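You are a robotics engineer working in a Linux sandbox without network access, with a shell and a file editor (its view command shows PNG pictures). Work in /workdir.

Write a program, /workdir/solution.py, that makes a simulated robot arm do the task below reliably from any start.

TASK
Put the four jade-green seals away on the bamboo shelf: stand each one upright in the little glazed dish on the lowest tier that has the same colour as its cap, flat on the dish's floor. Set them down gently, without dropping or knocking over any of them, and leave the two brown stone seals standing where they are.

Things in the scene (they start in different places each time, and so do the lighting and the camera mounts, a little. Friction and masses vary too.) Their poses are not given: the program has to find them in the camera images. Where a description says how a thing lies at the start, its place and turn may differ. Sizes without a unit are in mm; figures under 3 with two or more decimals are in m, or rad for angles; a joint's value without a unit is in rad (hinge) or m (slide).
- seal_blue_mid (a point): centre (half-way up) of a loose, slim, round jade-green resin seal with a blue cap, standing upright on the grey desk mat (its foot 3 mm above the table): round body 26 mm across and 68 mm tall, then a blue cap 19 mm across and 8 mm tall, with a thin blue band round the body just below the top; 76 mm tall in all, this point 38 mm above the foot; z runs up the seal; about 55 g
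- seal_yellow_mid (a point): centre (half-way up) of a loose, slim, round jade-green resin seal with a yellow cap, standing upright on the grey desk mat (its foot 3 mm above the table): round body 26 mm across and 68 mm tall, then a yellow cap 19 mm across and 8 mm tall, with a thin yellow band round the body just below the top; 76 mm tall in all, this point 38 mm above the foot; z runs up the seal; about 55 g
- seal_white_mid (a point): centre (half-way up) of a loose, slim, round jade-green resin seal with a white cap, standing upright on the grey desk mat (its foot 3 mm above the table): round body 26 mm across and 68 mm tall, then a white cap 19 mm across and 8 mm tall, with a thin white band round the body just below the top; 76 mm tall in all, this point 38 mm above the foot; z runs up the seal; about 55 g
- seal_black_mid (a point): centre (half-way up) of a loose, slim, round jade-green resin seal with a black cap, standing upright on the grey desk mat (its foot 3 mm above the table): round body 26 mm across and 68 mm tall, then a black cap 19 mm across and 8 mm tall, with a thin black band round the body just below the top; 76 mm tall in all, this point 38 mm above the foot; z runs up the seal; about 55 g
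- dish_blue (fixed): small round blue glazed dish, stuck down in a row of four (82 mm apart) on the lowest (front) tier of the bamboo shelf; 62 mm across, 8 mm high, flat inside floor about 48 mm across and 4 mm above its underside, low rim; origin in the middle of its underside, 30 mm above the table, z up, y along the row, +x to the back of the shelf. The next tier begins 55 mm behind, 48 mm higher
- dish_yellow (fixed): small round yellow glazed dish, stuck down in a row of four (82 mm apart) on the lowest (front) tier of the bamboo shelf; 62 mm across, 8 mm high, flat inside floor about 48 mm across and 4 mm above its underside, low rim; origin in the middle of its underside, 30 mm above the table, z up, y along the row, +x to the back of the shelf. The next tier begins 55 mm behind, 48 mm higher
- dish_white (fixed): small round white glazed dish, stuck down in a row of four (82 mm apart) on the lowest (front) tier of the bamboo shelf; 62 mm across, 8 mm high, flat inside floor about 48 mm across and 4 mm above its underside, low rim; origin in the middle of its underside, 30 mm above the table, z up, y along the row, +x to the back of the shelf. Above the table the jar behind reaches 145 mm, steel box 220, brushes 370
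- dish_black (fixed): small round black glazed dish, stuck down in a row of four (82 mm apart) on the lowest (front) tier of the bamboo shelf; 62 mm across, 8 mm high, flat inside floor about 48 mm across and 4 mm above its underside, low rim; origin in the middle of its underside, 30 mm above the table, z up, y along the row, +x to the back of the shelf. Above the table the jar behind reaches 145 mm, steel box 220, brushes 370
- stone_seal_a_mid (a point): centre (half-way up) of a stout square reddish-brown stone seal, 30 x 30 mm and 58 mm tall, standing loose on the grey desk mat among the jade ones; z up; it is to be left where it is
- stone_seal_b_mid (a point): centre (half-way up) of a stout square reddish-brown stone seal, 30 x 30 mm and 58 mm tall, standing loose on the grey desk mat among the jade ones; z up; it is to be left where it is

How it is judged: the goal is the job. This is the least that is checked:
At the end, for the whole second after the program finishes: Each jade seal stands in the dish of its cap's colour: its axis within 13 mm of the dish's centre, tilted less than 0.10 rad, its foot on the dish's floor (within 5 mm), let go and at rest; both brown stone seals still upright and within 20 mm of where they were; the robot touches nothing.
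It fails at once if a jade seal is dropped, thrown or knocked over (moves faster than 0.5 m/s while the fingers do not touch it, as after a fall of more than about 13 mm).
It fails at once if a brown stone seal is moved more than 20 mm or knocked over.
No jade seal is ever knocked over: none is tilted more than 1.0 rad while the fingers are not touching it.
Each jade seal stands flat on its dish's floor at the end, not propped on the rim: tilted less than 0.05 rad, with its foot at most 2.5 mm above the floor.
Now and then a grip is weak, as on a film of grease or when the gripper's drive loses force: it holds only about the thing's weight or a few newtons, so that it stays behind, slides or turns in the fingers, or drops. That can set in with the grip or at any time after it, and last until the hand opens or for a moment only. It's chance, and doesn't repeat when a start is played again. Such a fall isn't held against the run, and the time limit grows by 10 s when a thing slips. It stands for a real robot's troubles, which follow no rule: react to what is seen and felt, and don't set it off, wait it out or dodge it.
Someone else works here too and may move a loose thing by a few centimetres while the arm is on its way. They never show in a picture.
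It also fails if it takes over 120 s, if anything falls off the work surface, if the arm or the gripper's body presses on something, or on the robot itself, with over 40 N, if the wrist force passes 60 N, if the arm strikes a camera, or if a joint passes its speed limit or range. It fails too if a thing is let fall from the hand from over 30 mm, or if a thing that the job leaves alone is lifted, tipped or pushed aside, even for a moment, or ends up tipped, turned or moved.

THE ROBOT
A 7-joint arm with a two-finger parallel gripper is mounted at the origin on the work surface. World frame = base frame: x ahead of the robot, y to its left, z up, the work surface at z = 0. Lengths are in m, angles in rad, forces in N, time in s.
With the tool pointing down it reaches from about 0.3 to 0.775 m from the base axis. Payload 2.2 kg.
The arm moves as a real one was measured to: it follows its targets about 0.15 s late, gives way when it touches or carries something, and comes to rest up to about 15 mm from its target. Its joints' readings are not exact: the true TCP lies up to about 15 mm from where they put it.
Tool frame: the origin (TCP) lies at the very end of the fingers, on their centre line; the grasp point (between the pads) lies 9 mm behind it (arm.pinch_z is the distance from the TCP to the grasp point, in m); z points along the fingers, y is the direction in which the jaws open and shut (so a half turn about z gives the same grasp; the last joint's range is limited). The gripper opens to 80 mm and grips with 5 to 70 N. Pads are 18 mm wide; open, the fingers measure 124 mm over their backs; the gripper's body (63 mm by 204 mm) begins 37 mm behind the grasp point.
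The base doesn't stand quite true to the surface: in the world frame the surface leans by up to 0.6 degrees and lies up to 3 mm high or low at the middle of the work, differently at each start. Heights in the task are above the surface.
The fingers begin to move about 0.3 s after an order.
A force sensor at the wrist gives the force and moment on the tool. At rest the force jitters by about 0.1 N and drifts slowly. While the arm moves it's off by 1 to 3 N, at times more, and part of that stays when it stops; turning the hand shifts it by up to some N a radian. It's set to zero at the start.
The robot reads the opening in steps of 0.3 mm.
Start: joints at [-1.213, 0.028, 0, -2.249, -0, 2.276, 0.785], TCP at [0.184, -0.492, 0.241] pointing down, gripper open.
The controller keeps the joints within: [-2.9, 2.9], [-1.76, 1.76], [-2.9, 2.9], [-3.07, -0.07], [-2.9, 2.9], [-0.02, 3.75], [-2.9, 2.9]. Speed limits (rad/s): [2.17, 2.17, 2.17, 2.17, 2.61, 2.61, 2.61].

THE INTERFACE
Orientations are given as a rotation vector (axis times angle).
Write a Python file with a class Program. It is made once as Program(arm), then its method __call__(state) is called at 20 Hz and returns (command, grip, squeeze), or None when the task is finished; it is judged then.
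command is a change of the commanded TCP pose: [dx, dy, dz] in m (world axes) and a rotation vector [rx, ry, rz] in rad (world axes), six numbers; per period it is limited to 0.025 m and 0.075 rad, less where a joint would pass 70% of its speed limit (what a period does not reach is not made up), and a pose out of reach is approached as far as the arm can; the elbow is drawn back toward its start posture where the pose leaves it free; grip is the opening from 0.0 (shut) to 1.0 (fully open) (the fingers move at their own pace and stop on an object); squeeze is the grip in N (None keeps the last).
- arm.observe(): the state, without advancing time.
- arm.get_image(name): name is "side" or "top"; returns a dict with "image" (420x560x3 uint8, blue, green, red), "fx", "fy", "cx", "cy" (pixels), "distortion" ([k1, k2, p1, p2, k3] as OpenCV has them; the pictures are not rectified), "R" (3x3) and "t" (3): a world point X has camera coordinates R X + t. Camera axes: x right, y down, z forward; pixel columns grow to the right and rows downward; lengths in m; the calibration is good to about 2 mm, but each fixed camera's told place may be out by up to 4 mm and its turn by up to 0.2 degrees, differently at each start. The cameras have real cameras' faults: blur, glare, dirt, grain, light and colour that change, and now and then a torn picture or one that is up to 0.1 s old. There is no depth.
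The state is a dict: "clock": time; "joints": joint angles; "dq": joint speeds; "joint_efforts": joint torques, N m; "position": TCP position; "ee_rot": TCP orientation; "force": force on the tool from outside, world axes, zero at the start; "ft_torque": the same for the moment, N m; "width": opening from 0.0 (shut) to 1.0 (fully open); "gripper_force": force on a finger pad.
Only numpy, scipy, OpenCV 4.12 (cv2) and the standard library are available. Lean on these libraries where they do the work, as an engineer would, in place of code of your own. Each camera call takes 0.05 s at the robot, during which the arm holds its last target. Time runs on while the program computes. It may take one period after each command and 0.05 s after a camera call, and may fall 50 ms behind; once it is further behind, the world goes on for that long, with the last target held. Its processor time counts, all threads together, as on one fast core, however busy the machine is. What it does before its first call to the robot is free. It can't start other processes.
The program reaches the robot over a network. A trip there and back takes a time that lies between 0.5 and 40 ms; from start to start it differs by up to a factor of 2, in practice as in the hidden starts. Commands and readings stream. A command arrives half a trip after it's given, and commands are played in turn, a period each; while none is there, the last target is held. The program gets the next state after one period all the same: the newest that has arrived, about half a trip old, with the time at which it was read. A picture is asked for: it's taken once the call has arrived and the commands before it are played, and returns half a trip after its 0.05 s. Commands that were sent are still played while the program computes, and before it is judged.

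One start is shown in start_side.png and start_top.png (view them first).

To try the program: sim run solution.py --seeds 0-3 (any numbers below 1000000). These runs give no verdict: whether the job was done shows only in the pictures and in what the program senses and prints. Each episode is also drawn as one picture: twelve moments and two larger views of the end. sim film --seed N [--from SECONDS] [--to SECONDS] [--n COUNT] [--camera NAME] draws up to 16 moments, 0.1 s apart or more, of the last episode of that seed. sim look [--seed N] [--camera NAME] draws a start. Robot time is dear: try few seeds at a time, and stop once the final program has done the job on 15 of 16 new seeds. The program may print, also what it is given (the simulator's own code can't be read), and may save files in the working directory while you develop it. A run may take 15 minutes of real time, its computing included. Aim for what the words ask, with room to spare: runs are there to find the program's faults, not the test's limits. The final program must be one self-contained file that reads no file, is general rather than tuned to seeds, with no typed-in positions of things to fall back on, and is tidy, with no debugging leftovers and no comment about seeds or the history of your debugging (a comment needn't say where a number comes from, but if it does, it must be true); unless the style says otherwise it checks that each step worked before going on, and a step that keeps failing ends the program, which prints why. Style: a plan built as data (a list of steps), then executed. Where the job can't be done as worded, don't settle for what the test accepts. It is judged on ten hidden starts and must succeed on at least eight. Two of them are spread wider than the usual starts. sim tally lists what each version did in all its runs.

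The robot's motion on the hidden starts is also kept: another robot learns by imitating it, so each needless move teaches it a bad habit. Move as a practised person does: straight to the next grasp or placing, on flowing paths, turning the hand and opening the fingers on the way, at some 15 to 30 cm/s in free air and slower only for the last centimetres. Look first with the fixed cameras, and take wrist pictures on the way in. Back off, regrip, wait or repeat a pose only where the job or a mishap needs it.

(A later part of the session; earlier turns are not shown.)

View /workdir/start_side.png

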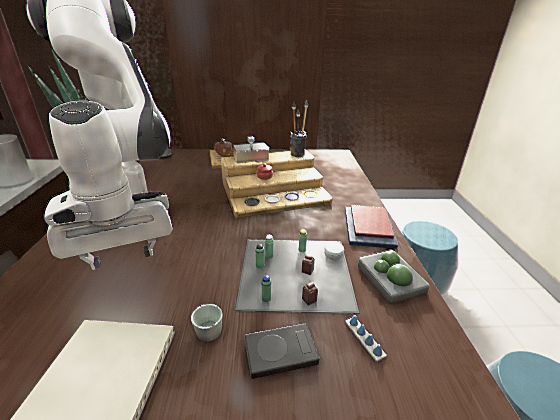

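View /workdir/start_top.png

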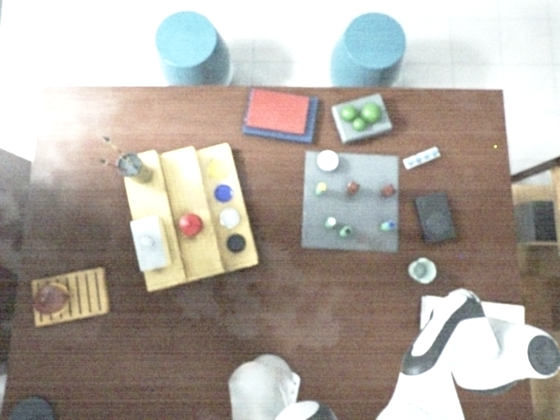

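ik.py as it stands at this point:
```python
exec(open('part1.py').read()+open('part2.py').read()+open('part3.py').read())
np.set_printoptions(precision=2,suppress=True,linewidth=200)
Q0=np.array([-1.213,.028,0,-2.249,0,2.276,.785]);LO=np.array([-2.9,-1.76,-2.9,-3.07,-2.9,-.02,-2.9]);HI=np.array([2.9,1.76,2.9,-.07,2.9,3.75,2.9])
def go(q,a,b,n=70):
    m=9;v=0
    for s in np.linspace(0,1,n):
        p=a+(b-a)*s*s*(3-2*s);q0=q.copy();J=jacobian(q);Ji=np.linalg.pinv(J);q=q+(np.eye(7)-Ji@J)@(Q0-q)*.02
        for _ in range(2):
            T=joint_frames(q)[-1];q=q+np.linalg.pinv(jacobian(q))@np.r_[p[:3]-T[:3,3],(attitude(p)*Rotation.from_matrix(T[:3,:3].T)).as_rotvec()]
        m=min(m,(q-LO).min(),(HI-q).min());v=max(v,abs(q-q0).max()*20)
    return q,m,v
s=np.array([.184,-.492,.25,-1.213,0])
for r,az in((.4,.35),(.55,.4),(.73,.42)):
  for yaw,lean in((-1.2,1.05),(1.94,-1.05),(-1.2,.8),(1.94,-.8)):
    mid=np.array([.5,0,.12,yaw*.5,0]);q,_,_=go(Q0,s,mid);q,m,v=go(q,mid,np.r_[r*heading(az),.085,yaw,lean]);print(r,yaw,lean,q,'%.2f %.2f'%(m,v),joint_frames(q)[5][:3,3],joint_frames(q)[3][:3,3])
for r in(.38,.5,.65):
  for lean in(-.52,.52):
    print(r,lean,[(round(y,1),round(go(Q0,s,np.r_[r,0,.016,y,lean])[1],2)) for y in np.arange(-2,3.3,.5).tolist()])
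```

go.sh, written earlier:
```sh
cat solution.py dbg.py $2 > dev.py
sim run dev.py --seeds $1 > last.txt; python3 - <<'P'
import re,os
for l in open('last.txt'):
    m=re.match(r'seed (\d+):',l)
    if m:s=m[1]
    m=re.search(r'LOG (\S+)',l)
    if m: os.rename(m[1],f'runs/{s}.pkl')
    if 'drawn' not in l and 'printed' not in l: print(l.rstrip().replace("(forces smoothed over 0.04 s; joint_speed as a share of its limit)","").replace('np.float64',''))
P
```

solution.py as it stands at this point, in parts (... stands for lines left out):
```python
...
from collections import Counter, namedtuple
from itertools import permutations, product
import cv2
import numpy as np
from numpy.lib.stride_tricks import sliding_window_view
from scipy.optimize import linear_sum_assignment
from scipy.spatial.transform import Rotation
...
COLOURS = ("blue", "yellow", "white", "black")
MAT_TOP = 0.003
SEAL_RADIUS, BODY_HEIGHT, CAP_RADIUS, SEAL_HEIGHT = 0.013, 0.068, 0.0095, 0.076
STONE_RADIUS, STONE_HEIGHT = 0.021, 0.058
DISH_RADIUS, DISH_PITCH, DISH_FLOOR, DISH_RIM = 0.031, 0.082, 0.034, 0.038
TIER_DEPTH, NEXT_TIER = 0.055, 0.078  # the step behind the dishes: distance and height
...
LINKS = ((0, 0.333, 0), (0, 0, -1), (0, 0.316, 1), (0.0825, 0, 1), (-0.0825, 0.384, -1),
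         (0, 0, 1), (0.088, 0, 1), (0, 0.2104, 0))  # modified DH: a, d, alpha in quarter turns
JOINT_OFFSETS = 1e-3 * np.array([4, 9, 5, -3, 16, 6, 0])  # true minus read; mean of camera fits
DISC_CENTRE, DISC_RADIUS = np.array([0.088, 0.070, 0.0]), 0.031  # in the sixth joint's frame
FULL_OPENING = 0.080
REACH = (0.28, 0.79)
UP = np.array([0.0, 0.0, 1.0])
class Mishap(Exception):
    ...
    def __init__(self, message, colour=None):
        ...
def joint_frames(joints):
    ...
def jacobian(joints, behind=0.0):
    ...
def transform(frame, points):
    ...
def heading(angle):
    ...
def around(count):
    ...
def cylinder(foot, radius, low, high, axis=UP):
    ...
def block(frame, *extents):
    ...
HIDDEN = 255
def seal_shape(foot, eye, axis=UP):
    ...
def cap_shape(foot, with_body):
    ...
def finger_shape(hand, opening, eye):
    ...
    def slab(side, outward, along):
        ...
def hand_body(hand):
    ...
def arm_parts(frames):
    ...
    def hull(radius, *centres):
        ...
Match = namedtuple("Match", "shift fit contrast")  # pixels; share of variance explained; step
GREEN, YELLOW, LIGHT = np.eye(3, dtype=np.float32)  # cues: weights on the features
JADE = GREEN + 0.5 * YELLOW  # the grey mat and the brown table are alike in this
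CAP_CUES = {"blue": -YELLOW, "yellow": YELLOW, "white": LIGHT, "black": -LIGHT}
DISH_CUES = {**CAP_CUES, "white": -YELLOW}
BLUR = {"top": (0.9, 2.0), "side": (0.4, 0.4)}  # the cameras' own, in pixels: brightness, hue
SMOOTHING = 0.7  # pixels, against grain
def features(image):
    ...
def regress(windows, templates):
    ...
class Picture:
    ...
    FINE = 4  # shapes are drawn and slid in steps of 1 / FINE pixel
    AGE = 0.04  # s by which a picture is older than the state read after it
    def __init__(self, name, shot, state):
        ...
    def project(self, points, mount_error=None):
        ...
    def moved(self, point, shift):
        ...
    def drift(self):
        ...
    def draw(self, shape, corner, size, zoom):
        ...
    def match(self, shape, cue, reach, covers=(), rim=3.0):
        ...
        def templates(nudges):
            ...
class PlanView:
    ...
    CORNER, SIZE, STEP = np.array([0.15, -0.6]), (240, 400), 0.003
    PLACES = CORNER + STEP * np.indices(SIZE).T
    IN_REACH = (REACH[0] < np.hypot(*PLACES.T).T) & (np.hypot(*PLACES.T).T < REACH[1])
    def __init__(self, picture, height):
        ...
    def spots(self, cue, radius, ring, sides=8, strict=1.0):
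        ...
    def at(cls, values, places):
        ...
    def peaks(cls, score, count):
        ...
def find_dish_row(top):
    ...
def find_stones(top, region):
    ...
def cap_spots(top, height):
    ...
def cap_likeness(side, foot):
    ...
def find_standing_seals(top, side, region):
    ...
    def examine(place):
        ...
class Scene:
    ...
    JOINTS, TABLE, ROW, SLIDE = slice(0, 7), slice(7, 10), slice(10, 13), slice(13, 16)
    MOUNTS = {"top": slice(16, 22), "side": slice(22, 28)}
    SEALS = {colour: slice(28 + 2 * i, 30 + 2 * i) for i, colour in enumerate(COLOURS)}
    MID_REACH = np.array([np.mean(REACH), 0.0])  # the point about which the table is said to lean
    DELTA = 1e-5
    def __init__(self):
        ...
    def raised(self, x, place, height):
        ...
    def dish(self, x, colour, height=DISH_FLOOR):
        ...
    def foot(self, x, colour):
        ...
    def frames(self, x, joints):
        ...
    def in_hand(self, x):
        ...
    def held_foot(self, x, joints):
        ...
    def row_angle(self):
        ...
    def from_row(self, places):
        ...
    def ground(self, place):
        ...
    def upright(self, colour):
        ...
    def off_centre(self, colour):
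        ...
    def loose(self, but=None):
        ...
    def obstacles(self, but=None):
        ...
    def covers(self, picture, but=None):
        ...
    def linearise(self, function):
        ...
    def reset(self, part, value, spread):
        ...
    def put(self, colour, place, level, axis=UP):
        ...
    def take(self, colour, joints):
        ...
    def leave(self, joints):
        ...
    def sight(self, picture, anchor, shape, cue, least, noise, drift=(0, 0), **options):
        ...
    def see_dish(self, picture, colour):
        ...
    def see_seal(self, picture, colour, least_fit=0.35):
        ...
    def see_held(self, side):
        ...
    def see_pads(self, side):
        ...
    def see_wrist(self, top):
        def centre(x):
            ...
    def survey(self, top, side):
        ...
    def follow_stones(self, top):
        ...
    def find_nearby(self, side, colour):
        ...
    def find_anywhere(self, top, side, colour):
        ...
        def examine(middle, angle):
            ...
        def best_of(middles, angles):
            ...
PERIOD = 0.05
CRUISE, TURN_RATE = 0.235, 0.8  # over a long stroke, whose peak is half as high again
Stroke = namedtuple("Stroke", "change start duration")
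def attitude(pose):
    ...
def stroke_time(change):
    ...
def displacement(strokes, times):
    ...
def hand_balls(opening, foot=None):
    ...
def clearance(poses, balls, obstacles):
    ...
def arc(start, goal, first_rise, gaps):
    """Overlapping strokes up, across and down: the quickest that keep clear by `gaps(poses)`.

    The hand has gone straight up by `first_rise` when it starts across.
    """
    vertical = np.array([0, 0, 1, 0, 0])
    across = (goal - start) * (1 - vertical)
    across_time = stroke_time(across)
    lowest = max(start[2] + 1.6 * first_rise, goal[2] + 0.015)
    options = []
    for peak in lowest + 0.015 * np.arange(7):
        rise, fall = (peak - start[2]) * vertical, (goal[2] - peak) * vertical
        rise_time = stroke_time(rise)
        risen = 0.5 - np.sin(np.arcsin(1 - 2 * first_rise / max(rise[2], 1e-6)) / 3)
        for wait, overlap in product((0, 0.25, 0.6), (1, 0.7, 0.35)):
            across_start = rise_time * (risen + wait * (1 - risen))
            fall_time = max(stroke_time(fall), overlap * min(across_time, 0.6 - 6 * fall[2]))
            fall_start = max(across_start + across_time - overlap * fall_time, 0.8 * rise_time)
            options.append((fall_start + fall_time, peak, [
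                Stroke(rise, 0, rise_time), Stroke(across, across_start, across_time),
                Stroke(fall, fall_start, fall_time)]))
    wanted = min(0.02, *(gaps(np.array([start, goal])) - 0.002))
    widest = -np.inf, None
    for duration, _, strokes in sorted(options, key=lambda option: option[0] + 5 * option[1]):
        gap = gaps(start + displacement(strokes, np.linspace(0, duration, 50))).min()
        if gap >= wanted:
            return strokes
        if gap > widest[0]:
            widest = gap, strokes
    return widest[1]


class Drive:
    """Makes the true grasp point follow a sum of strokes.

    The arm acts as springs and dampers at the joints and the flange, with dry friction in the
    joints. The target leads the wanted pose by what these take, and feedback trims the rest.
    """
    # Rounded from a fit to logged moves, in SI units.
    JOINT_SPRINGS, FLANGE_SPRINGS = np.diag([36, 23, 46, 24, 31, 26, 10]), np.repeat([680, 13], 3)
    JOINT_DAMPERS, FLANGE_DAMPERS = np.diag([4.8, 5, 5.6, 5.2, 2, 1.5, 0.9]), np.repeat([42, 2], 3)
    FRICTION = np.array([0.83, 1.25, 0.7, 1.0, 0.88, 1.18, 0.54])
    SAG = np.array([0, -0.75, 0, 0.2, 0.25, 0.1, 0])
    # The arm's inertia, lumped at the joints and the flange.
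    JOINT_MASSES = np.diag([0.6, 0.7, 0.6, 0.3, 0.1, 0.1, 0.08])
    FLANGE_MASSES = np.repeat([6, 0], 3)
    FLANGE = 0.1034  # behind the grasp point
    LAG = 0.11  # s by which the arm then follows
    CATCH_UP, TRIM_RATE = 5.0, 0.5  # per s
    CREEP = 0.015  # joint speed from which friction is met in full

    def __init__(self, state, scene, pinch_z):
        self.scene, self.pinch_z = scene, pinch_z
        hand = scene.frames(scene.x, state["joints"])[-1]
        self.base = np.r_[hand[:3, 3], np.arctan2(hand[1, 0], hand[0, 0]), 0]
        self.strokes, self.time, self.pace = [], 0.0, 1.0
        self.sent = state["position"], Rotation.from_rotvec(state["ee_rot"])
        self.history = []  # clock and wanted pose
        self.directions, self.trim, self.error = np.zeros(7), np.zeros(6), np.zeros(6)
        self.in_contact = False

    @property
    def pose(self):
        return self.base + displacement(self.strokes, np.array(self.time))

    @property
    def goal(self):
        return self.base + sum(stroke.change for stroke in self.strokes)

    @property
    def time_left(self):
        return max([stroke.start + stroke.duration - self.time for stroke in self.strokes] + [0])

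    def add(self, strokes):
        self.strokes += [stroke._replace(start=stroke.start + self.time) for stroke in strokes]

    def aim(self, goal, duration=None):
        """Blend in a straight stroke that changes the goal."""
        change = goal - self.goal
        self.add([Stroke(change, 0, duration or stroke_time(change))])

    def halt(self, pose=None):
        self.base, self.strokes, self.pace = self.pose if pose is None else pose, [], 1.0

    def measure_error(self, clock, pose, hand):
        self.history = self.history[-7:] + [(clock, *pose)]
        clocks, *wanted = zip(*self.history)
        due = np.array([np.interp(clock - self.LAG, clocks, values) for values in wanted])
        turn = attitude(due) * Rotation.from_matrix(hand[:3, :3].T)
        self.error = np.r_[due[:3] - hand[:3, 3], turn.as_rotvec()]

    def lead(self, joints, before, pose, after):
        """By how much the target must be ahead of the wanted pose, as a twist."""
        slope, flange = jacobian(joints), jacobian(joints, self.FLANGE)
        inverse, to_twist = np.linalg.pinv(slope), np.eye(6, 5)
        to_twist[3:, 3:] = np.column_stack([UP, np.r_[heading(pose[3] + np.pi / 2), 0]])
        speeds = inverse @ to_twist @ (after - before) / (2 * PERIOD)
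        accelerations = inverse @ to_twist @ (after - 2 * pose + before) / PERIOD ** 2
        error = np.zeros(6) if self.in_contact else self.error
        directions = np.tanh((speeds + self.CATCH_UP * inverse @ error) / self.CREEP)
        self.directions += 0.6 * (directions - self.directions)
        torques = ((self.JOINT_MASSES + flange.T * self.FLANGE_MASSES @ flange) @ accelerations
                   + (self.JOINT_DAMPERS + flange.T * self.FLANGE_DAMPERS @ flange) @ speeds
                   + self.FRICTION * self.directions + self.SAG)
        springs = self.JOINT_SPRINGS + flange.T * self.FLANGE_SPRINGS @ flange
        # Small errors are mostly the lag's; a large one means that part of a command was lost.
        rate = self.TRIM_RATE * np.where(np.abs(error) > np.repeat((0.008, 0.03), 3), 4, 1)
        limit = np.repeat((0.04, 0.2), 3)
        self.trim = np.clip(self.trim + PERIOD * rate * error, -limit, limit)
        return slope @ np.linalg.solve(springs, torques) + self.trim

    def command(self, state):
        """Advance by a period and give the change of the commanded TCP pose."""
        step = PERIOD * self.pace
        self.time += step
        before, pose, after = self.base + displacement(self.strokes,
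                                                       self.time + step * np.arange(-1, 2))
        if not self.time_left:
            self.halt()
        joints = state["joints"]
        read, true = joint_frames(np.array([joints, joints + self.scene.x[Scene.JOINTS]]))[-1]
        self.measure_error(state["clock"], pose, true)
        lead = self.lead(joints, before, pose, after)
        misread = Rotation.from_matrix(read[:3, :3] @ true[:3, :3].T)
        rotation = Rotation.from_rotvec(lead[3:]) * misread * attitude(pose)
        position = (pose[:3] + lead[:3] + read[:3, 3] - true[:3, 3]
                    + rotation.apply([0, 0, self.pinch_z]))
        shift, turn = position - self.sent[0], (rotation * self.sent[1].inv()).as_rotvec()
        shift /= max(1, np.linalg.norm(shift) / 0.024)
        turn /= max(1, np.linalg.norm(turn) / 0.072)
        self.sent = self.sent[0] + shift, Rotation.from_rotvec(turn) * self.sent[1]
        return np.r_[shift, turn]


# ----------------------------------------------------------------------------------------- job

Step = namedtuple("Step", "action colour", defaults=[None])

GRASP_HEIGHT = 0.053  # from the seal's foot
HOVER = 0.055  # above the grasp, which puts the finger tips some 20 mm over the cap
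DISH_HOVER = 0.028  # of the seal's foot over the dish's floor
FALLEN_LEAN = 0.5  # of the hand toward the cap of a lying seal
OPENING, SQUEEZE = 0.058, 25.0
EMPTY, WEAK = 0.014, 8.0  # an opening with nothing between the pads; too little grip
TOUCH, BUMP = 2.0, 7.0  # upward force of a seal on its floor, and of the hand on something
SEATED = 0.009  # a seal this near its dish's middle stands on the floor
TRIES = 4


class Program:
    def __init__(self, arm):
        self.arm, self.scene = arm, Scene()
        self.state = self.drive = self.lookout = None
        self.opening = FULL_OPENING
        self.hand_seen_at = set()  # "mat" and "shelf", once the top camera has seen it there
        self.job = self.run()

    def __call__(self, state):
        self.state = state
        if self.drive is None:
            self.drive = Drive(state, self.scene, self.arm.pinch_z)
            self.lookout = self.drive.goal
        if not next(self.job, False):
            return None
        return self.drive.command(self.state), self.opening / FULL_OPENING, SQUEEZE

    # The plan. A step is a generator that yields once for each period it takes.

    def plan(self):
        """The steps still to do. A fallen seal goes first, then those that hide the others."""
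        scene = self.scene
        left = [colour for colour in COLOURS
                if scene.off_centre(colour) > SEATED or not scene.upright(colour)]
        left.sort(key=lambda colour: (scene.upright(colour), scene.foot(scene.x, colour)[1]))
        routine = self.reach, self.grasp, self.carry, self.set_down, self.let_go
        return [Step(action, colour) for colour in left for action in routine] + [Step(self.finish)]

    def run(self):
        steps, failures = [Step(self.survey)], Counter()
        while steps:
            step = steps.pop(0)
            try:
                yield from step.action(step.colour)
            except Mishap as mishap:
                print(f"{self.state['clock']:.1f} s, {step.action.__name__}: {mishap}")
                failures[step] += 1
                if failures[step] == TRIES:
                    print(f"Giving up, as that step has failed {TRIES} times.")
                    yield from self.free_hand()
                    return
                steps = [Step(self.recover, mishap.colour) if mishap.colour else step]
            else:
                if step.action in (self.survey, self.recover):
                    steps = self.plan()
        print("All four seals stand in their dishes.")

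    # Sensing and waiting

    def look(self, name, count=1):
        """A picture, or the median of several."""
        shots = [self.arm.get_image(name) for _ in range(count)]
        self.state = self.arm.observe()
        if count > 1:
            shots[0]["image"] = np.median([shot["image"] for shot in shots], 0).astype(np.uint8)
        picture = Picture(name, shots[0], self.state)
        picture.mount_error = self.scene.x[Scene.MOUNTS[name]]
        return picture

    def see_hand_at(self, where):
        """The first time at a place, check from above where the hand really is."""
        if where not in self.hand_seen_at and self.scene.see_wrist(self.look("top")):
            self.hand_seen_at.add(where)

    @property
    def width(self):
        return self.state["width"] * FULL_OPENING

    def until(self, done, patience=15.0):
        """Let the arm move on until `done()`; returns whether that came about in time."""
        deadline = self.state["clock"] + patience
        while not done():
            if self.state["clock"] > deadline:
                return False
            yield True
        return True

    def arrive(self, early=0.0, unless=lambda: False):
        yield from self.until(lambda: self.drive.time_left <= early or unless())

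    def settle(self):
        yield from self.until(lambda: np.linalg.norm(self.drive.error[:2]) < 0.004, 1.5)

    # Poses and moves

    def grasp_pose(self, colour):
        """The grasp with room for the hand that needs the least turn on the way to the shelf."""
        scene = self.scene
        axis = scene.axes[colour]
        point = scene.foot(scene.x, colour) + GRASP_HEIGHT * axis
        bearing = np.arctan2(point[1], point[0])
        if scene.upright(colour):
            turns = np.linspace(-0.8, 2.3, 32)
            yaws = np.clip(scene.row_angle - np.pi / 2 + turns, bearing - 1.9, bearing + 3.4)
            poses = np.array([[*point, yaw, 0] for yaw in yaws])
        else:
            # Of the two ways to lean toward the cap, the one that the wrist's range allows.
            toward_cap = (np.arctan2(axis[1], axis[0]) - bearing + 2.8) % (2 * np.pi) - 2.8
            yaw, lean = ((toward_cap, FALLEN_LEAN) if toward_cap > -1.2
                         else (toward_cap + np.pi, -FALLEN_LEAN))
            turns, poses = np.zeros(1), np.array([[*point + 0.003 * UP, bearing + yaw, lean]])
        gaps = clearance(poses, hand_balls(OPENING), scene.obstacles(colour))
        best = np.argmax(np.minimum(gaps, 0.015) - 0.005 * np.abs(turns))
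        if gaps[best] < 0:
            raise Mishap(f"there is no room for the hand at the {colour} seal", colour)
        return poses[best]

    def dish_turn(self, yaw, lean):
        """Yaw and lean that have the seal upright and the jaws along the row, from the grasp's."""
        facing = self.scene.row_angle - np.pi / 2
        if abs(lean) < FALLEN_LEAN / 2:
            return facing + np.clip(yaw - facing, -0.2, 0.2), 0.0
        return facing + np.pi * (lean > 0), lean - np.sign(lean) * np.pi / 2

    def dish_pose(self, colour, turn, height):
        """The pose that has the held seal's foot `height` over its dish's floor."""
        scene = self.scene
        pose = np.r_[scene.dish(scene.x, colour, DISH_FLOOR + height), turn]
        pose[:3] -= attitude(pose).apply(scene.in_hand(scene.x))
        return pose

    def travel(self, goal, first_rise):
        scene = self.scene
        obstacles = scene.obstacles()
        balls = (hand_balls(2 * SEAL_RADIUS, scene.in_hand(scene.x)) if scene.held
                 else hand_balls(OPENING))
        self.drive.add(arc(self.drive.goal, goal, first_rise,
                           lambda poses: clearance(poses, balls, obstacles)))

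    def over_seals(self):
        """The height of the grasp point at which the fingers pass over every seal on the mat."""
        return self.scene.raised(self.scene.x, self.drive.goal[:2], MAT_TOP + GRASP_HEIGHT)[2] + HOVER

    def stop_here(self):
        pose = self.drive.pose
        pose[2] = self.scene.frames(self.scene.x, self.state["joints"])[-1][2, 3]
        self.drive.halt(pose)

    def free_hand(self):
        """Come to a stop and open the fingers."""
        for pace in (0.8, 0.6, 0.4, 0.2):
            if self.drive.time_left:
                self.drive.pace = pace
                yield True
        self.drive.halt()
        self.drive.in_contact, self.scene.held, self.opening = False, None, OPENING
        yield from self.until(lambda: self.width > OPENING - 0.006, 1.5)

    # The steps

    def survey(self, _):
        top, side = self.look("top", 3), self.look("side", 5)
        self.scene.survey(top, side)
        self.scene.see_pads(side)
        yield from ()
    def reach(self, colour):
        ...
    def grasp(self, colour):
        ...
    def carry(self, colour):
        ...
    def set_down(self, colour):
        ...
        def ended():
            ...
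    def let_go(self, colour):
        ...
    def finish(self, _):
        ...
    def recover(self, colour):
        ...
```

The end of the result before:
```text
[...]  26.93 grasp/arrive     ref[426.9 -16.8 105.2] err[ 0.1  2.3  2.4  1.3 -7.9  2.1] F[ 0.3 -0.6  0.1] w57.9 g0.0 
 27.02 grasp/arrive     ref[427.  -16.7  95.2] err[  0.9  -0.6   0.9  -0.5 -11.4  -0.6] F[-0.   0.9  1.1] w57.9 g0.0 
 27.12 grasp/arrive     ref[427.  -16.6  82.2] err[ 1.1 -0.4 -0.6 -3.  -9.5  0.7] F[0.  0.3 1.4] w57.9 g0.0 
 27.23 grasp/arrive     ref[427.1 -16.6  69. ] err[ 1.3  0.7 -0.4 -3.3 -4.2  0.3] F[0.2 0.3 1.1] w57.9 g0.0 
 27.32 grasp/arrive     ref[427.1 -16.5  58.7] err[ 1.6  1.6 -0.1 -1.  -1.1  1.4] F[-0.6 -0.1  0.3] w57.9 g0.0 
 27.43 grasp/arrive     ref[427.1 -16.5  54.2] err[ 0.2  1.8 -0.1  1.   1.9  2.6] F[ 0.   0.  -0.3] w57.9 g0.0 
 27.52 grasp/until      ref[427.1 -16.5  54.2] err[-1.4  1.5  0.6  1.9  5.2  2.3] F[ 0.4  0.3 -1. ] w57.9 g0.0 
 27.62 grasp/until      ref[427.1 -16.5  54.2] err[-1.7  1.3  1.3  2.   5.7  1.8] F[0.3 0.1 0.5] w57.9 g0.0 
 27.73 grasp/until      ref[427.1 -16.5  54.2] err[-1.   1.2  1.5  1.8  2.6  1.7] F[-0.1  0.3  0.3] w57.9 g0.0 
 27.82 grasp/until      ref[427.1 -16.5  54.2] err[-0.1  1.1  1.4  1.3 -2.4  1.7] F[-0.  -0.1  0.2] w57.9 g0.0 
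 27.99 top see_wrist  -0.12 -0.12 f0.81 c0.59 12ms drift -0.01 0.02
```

```bash
cd /workdir && python3 - <<'E'
s=open('solution.py').read()
old=s[s.index('        """Come to a stop and open the fingers."""'):s.index('    # The steps\n')]
new='''        """Come to a stop and open the fingers."""
        self.drive.in_contact, self.scene.held, self.opening = False, None, OPENING
        for pace in np.linspace(0.9, 0.1, 8):
            if self.drive.time_left:
                self.drive.pace = pace
                yield True
        self.drive.halt()
        yield from self.until(lambda: self.width > OPENING - 0.006, 1.5)

'''
open('solution.py','w').write(s.replace(old,new))
E
(echo "FAULTS={'c2':('drop',.35)}"; cat inj.py) > x.py; sh go.sh 16 x.py; ls pics | grep _16
```

```text
seed 16: stopped at 37.53 s: the force at the wrist passed 60 N (37.53 s, 0.97 s of it while the program computed)
  peaks : {'wrist_N': 60.47, 'joint_speed': 0.74}
    12.5 INJECT yellow ('drop', 0.35)
    13.6 s, carry: the yellow seal slipped out of the hand
    25.2 s, grasp: the fingers missed the yellow seal
1 run
film_55_16.png
```

View /workdir/pics/film_55_16.png

```bash
cd /workdir && cat last.txt; ls -t runs | head -3; sim film --seed 16 --from 21 --to 37.5 --n 16 --camera side
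```

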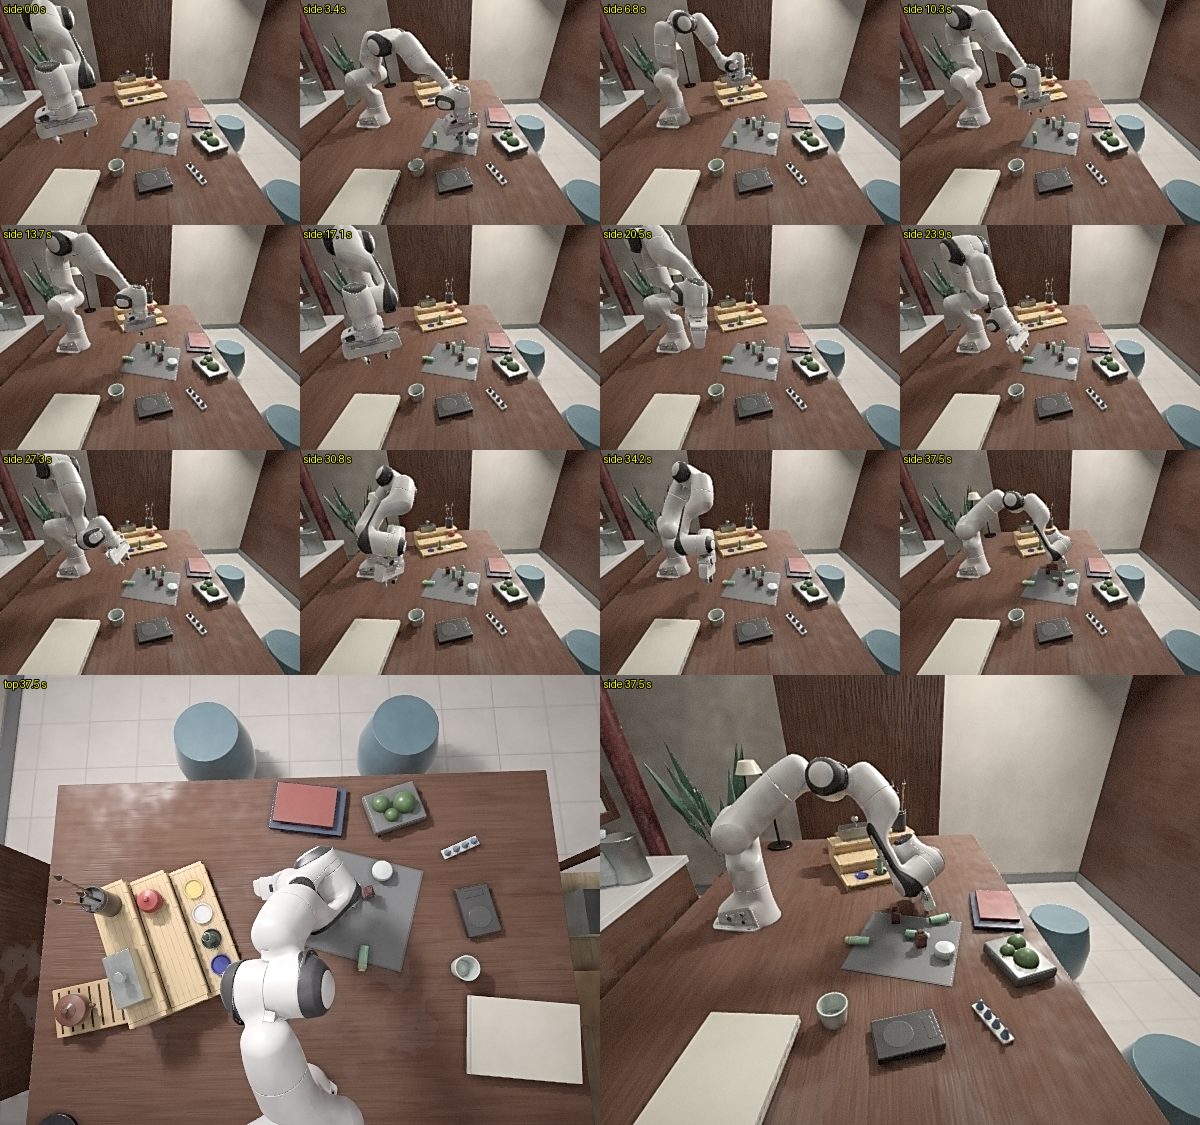

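```text
seed 16: stopped at 37.53 s: the force at the wrist passed 60 N (37.53 s, 0.97 s of it while the program computed)
  peaks (forces smoothed over 0.04 s; joint_speed as a share of its limit): {'wrist_N': 60.47, 'joint_speed': 0.74}
  printed:
    12.5 INJECT yellow ('drop', 0.35)
    13.6 s, carry: the yellow seal slipped out of the hand
    25.2 s, grasp: the fingers missed the yellow seal
seed 16 drawn, picture: /workdir/pics/film_55_16.png
1 run
15.pkl
14.pkl
11.pkl
picture: /workdir/pics/part_0_16.png
```

View /workdir/pics/part_0_16.png

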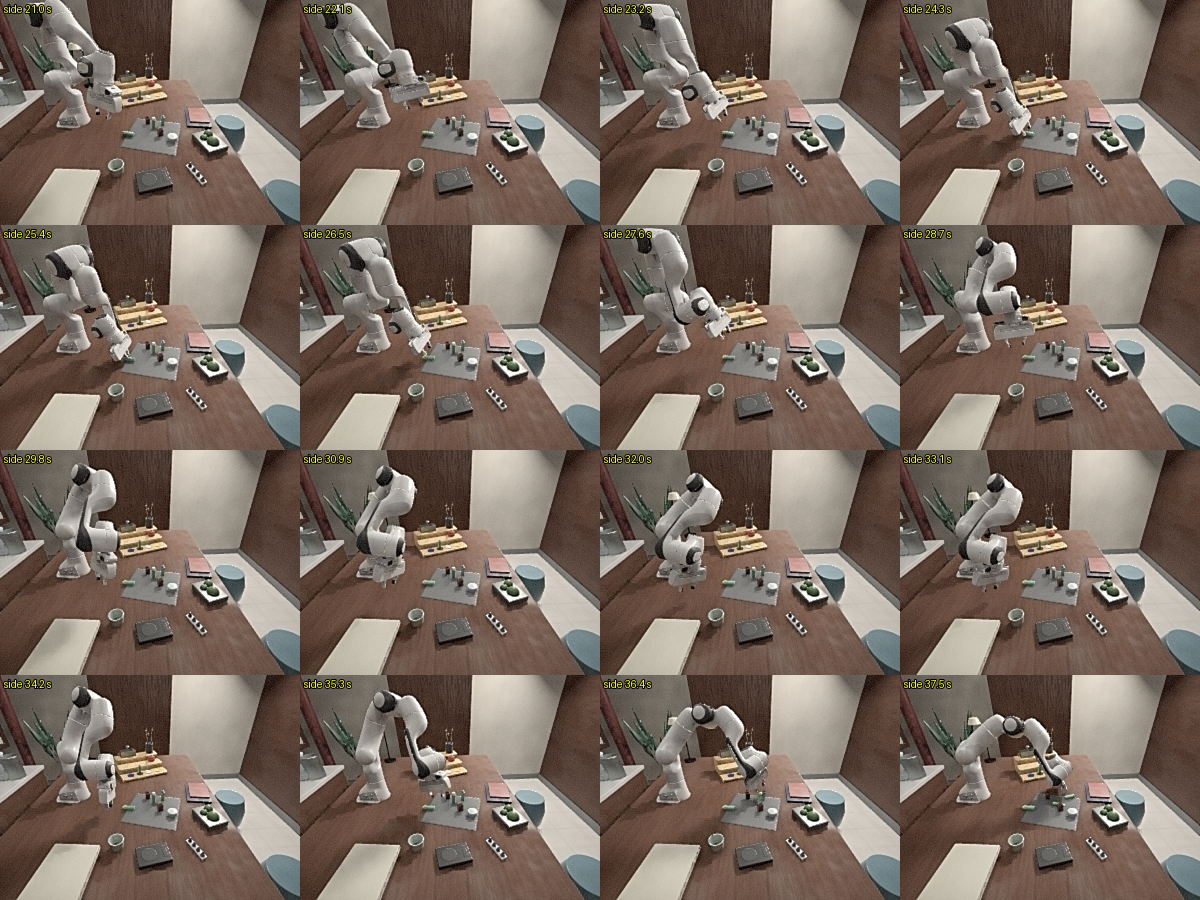

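```bash
cd /workdir && cat > jl.py <<'E'
import pickle,sys,numpy as np
np.set_printoptions(precision=2,suppress=True,linewidth=200)
for s in sys.argv[1:]:
    T=pickle.load(open(f'runs/{s}.pkl','rb'))['ticks']
    q=np.array([t['st']['joints'] for t in T]);print(s,q.min(0),q.max(0),'row',T[-1]['x'][10:13],'yaw',min(t['pose'][3] for t in T).round(2),max(t['pose'][3] for t in T).round(2))
E
python3 jl.py 0 1 2 3 5 6 7 8 9 11 12 13 14 15; cat t9.py | head -30
```

```text
0 [-1.21 -0.06 -0.08 -2.58 -0.19  2.17  0.79] [ 0.34  0.76  0.29 -1.53  0.02  2.83  2.57] row [0.54 0.21 0.24] yaw -1.33 -0.72
1 [-1.21  0.01 -0.23 -2.56 -0.19  2.25  0.75] [ 0.38  0.77  0.33 -1.56  0.12  2.83  2.36] row [0.53 0.23 0.61] yaw -1.83 -0.61
2 [-1.21 -0.01 -0.1  -2.6  -0.19  2.24  0.79] [ 0.39  0.7   0.26 -1.66  0.05  2.81  2.6 ] row [0.51 0.23 0.26] yaw -1.31 -1.04
3 [-1.21 -0.12 -0.11 -2.55 -0.22  2.2   0.79] [ 0.41  0.81  0.32 -1.46  0.06  2.83  2.66] row [0.53 0.27 0.47] yaw -1.45 -1.1
5 [-1.21 -0.06 -0.09 -2.65 -0.18  2.22  0.79] [ 0.3   0.79  0.39 -1.49  0.04  2.89  2.42] row [0.56 0.19 0.33] yaw -1.24 -0.72
6 [-1.21 -0.02 -0.17 -2.59 -0.21  2.17  0.79] [ 0.46  0.78  0.38 -1.57  0.11  2.75  2.77] row [0.5  0.3  0.38] yaw -1.8 -1.19
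7 [-1.21 -0.11 -0.19 -2.7  -0.22  2.28  0.79] [ 0.26  0.69  0.35 -1.67  0.11  2.82  2.63] row [0.53 0.18 0.32] yaw -1.6 -1.21
8 [-1.21 -0.13 -0.18 -2.76 -0.2   2.28  0.79] [ 0.47  0.68  0.33 -1.71  0.1   2.83  2.47] row [0.47 0.28 0.54] yaw -1.21 -0.68
9 [-1.21 -0.25 -0.29 -2.84 -0.27  2.28  0.79] [ 0.46  0.7   0.59 -1.67  0.16  2.89  2.73] row [0.48 0.29 0.54] yaw -1.29 -1.03
11 [-1.21 -0.11 -0.36 -2.61 -0.22  2.23  0.79] [ 0.33  0.81  0.36 -1.48  0.07  2.85  2.62] row [0.55 0.23 0.27] yaw -1.31 -1.2
12 [-1.21 -0.23 -0.41 -2.62 -0.23  2.23  0.79] [ 0.38  0.81  0.35 -1.47  0.05  2.83  2.62] row [0.54 0.25 0.31] yaw -1.27 -1.2
13 [-1.21 -0.19 -0.35 -2.58 -0.22  2.24  0.79] [ 0.27  0.77  0.35 -1.54  0.09  2.84  2.49] row [0.55 0.19 0.34] yaw -1.23 -0.93
14 [-1.21 -0.05 -0.33 -2.6  -0.15  2.21  0.79] [ 0.38  0.8   0.23 -1.5   0.12  2.76  2.29] row [0.54 0.24 0.58] yaw -1.21 -0.99
15 [-1.21 -0.18 -0.1  -2.68 -0.19  2.28  0.79] [ 0.35  0.68  0.3  -1.71  0.05  2.9   2.64] row [0.51 0.21 0.25] yaw -1.32 -0.82
exec(open('solution.py').read())
import pickle
ol=linear_sum_assignment;MG=[]
def linear_sum_assignment(l,m):
    v=sorted(sum(l[k][p[k]] for k in range(4)) for p in permutations(range(4)));MG.append(v[-1]-v[-2]);return ol(l,m)
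def one(i):
    rng=np.random.default_rng(i);MG.clear()
    d=pickle.load(open(f'data/s{i}.pkl','rb'));R=[];ok=[]
    for k in range(10):
        top,side=[Picture(n,dict(d[n][0],t=d[n][0]['t']+(k>0)*rng.normal(0,.002,3),image=np.median([s['image'] for s in d[n][:3]],0).astype(np.uint8) if k<8 else d[n][k-8]['image']),d['st']) for n in('top','side')]
        S=Scene()
        try:S.survey(top,side)
        except Mishap as e: ok.append('FAIL');continue
        R.append(np.r_[S.stones.sum(0)/2,S.x[28:],S.dish(S.x,'white')[:2],S.dish(S.x,'yellow')[:2],S.dish(S.x,'black')[:2]])
        ok.append(''.join('.ts+'[S.see_seal(top,c)+2*S.see_seal(side,c)] for c in COLOURS)+'P'*S.see_pads(side))
    return '%d spread %.0f margin %.2f %s'%(i,np.ptp(R or [[0]],axis=0).max()*1e3,min(MG),' '.join(ok))
from multiprocessing import Pool
print('\n'.join(Pool(4).map(one,range(32))))
```

```bash
cd /workdir && cat > ik.py <<'E'
exec(open('solution.py').read())
import pickle
np.set_printoptions(precision=3,suppress=True,linewidth=200)
for s in (9,11,12):
  T=pickle.load(open(f'runs/{s}.pkl','rb'))['ticks'];Q=np.array([t['st']['joints'] for t in T]);H=joint_frames(Q)[-1]
  for k in (0,.005,.01,.02,.05,.1,.3):
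    q=Q[0].copy();E=[]
    for h,qq in zip(H,Q):
        c=joint_frames(q)[-1];e=np.r_[h[:3,3]-c[:3,3],Rotation.from_matrix(h[:3,:3]@c[:3,:3].T).as_rotvec()]
        J=jacobian(q);P=np.linalg.pinv(J);q=q+P@e+k*(np.eye(7)-P@J)@(Q[0]-q);E.append(q-qq)
    print(s,k,np.std(E,0),np.abs(E).max())
E
OMP_NUM_THREADS=1 python3 ik.py
```

```text
9 0 [0.416 0.078 0.389 0.015 0.263 0.044 0.183] 1.8695180175786092
9 0.005 [0.156 0.028 0.15  0.006 0.139 0.019 0.095] 0.6499742350108418
9 0.01 [0.14  0.023 0.135 0.005 0.119 0.015 0.082] 0.5833911893568329
9 0.02 [0.143 0.019 0.137 0.004 0.109 0.012 0.076] 0.5831668219140129
9 0.05 [0.167 0.016 0.161 0.003 0.106 0.008 0.075] 0.6187520979347075
9 0.1 [0.191 0.014 0.186 0.002 0.105 0.006 0.075] 0.6858891922014029
9 0.3 [0.209 0.014 0.206 0.002 0.105 0.005 0.074] 0.7542690645597656
11 0 [0.192 0.025 0.183 0.006 0.149 0.019 0.099] 0.7389232114491284
11 0.005 [0.102 0.013 0.098 0.003 0.083 0.01  0.055] 0.4167977480186469
11 0.01 [0.107 0.01  0.102 0.003 0.071 0.008 0.048] 0.434617190388377
11 0.02 [0.125 0.009 0.119 0.002 0.068 0.006 0.048] 0.4987166768020429
11 0.05 [0.156 0.008 0.151 0.002 0.071 0.005 0.051] 0.6313764641795974
11 0.1 [0.179 0.008 0.174 0.002 0.073 0.004 0.052] 0.709285887624984
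11 0.3 [0.197 0.008 0.193 0.001 0.073 0.004 0.052] 0.7665137607646333
12 0 [0.205 0.033 0.198 0.007 0.192 0.022 0.128] 0.8233023449993923
12 0.005 [0.101 0.015 0.1   0.004 0.106 0.011 0.07 ] 0.45173931057936567
12 0.01 [0.109 0.011 0.107 0.003 0.09  0.008 0.061] 0.4907997195597916
12 0.02 [0.139 0.01  0.136 0.002 0.087 0.006 0.061] 0.6015327793581321
12 0.05 [0.183 0.011 0.18  0.002 0.096 0.005 0.068] 0.7507377277961311
12 0.1 [0.211 0.013 0.208 0.002 0.104 0.005 0.074] 0.8216509868601798
12 0.3 [0.233 0.015 0.231 0.002 0.108 0.005 0.077] 0.8844193010845904
```

```bash
cd /workdir && cat > ik2.py <<'E'
exec(open('solution.py').read())
np.set_printoptions(precision=2,suppress=True,linewidth=200)
Q0=np.array([-1.213,.028,0,-2.249,0,2.276,.785]);LO=np.array([-2.9,-1.76,-2.9,-3.07,-2.9,-.02,-2.9]);HI=np.array([2.9,1.76,2.9,-.07,2.9,3.75,2.9])
def sim(ways,k):
    q=Q0.copy();Q=[];E=0;ends=[]
    for a,b in zip(ways,ways[1:]):
        for p in np.linspace(a,b,int(stroke_time(b-a)/.1)+2):
            c=joint_frames(q)[-1];e=np.r_[p[:3]-c[:3,3],(attitude(p)*Rotation.from_matrix(c[:3,:3].T)).as_rotvec()]
            J=jacobian(q);P=J.T@np.linalg.inv(J@J.T+1e-4*np.eye(6));q=q+P@e+k*(np.eye(7)-P@J)@(Q0-q);Q.append(q)
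        ends.append(q)
    Q=np.array(Q);m=np.minimum(Q-LO,HI-Q).min(0)
    return m.min(),m.argmin()+1,np.abs(np.diff(Q,axis=0)).max()*10,ends
L=np.array([.184,-.492,.25,-1.213,0]);row=.35;f=row-np.pi/2
def job(a):
    (x,y),phi=a;b=np.arctan2(y,x);o='%.2f %.2f cap %4.0f |'%(x,y,np.degrees(phi))
    for al in(.5,.25):
      for n in(-1,0,1):
        yaw=phi+n*np.pi
        if not -2.3<yaw<3.8:continue
        lean=al*(-1)**n
        g=np.array([x,y,.02,b+yaw,lean]);t=(f+np.pi*(lean>0),lean-np.sign(lean)*np.pi/2)
        up=np.array([0,0,.1,0,0]);d=np.r_[.5,.22,.087,t]
        r=[sim([L,g+up,g,g+up,d+up,d,d+up,np.array([.55,-.1,.11,-1.2,0])],k) for k in(.03,.2)]
        m=min(r,key=lambda r:r[0])
        o+=' %+.2f: %5.2f q%d v%.1f |'%(lean,m[0],m[1],max(r[0][2],r[1][2]))
    return o
from multiprocessing import Pool
print('\n'.join(Pool(4).map(job,list(product([(.38,-.12),(.52,-.05),(.68,-.1)],np.radians(np.arange(-150,181,30)))))))
E
OMP_NUM_THREADS=1 python3 ik2.py
```

```text
0.38 -0.12 cap -150 | -0.50:  0.17 q4 v7.0 | -0.25:  0.22 q4 v4.2 |
0.38 -0.12 cap -120 | +0.50: -0.77 q6 v4.8 | -0.50:  0.24 q4 v2.9 | +0.25: -0.82 q6 v7.0 | -0.25:  0.26 q4 v2.3 |
0.38 -0.12 cap  -90 | +0.50: -0.52 q6 v3.8 | -0.50:  0.29 q4 v2.1 | +0.25: -0.85 q6 v9.6 | -0.25:  0.30 q4 v2.0 |
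0.38 -0.12 cap  -60 | +0.50: -0.51 q6 v3.2 | -0.50:  0.35 q4 v1.8 | +0.25: -0.94 q6 v9.2 | -0.25:  0.34 q4 v1.9 |
0.38 -0.12 cap  -30 | +0.50: -0.51 q6 v3.1 | -0.50:  0.38 q4 v1.7 | +0.25: -0.43 q6 v3.2 | -0.25:  0.35 q4 v1.9 |
0.38 -0.12 cap    0 | +0.50: -0.52 q6 v1.8 | -0.50:  0.40 q4 v1.8 | +0.25: -0.43 q6 v2.4 | -0.25:  0.34 q4 v1.9 |
0.38 -0.12 cap   30 | +0.50: -0.52 q6 v1.8 | -0.50:  0.35 q7 v1.4 | +0.25: -0.43 q6 v2.4 | -0.25:  0.23 q7 v1.6 |
0.38 -0.12 cap   60 | -0.50: -0.84 q7 v1.6 | +0.50:  0.36 q6 v2.8 | -0.25: -0.73 q7 v1.5 | +0.25: -0.43 q6 v2.4 |
0.38 -0.12 cap   90 | -0.50: -0.69 q7 v1.7 | +0.50:  0.37 q6 v2.7 | -0.25: -0.48 q7 v1.7 | +0.25: -0.43 q6 v2.4 |
0.38 -0.12 cap  120 | -0.50:  0.18 q4 v1.7 | +0.50:  0.33 q4 v2.7 | -0.25: -0.22 q7 v2.5 | +0.25: -0.43 q6 v2.4 |
0.38 -0.12 cap  150 | -0.50:  0.04 q6 v2.5 | +0.50:  0.27 q4 v3.8 | -0.25:  0.06 q7 v4.3 | +0.25: -0.43 q6 v6.0 |
0.38 -0.12 cap  180 | -0.50: -0.17 q6 v16.7 | +0.50: -0.51 q6 v8.1 | -0.25:  0.17 q4 v5.0 | +0.25: -0.52 q6 v4.0 |
0.52 -0.05 cap -150 | -0.50:  0.30 q6 v3.9 | -0.25:  0.41 q4 v1.3 |
0.52 -0.05 cap -120 | +0.50:  0.25 q2 v2.3 | -0.50:  0.36 q4 v1.9 | +0.25: -0.85 q6 v8.9 | -0.25:  0.42 q4 v1.4 |
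0.52 -0.05 cap  -90 | +0.50:  0.30 q2 v2.3 | -0.50:  0.40 q4 v1.5 | +0.25: -0.86 q6 v6.1 | -0.25:  0.44 q4 v1.3 |
0.52 -0.05 cap  -60 | +0.50:  0.36 q2 v2.4 | -0.50:  0.43 q4 v1.3 | +0.25: -0.89 q6 v3.8 | -0.25:  0.46 q4 v1.2 |
0.52 -0.05 cap  -30 | +0.50:  0.40 q6 v2.5 | -0.50:  0.46 q4 v1.2 | +0.25:  0.11 q2 v3.8 | -0.25:  0.48 q4 v1.2 |
0.52 -0.05 cap    0 | +0.50:  0.40 q6 v2.5 | -0.50:  0.49 q4 v1.1 | +0.25:  0.19 q2 v4.1 | -0.25:  0.50 q4 v1.1 |
0.52 -0.05 cap   30 | +0.50:  0.40 q6 v2.6 | -0.50:  0.44 q7 v1.1 | +0.25:  0.20 q6 v4.3 | -0.25:  0.38 q7 v1.2 |
0.52 -0.05 cap   60 | -0.50: -0.65 q7 v1.4 | +0.50:  0.40 q6 v2.6 | -0.25: -0.52 q7 v1.2 | +0.25:  0.20 q6 v4.7 |
0.52 -0.05 cap   90 | -0.50: -0.45 q7 v1.3 | +0.50:  0.40 q6 v2.6 | -0.25: -0.18 q7 v1.1 | +0.25:  0.19 q6 v5.0 |
0.52 -0.05 cap  120 | -0.50: -0.26 q7 v1.5 | +0.50:  0.40 q6 v2.7 | -0.25:  0.18 q7 v1.4 | +0.25:  0.19 q6 v5.4 |
0.52 -0.05 cap  150 | -0.50: -0.06 q7 v2.2 | +0.50:  0.40 q6 v2.7 | -0.25:  0.40 q4 v1.6 | +0.25:  0.18 q6 v5.8 |
0.52 -0.05 cap  180 | -0.50:  0.09 q6 v3.3 | +0.50:  0.40 q6 v3.9 | -0.25:  0.40 q4 v1.0 | +0.25:  0.18 q6 v6.0 |
0.68 -0.10 cap -150 | -0.50:  0.58 q4 v1.0 | -0.25:  0.64 q4 v0.9 |
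0.68 -0.10 cap -120 | +0.50:  0.28 q2 v2.3 | -0.50:  0.58 q4 v1.1 | +0.25: -0.86 q6 v7.9 | -0.25:  0.64 q4 v1.0 |
0.68 -0.10 cap  -90 | +0.50:  0.32 q2 v2.3 | -0.50:  0.60 q4 v1.1 | +0.25: -0.91 q6 v2.4 | -0.25:  0.65 q4 v1.0 |
0.68 -0.10 cap  -60 | +0.50:  0.36 q2 v2.4 | -0.50:  0.59 q2 v1.1 | +0.25:  0.06 q2 v3.7 | -0.25:  0.66 q4 v1.0 |
0.68 -0.10 cap  -30 | +0.50:  0.40 q6 v2.4 | -0.50:  0.48 q2 v1.6 | +0.25:  0.13 q2 v3.9 | -0.25:  0.66 q4 v1.0 |
0.68 -0.10 cap    0 | +0.50:  0.40 q6 v2.9 | -0.50:  0.38 q2 v1.7 | +0.25:  0.19 q2 v4.1 | -0.25:  0.66 q2 v1.0 |
0.68 -0.10 cap   30 | +0.50:  0.40 q6 v2.6 | -0.50:  0.26 q7 v1.0 | +0.25:  0.20 q6 v4.3 | -0.25:  0.34 q7 v1.1 |
0.68 -0.10 cap   60 | -0.50: -0.33 q7 v1.3 | +0.50:  0.40 q6 v2.6 | -0.25: -0.24 q7 v1.0 | +0.25:  0.20 q6 v4.6 |
0.68 -0.10 cap   90 | -0.50: -0.06 q7 v1.1 | +0.50:  0.40 q6 v2.6 | -0.25:  0.17 q7 v0.8 | +0.25:  0.20 q6 v4.9 |
0.68 -0.10 cap  120 | -0.50:  0.21 q7 v0.9 | +0.50:  0.40 q6 v2.6 | -0.25:  0.61 q7 v0.8 | +0.25:  0.19 q6 v5.3 |
0.68 -0.10 cap  150 | -0.50:  0.58 q4 v1.1 | +0.50:  0.40 q6 v2.7 | -0.25:  0.64 q4 v0.8 | +0.25:  0.19 q6 v5.7 |
0.68 -0.10 cap  180 | -0.50:  0.50 q6 v0.9 | +0.50:  0.40 q6 v2.7 | -0.25:  0.64 q4 v0.8 | +0.25:  0.18 q6 v6.2 |
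```

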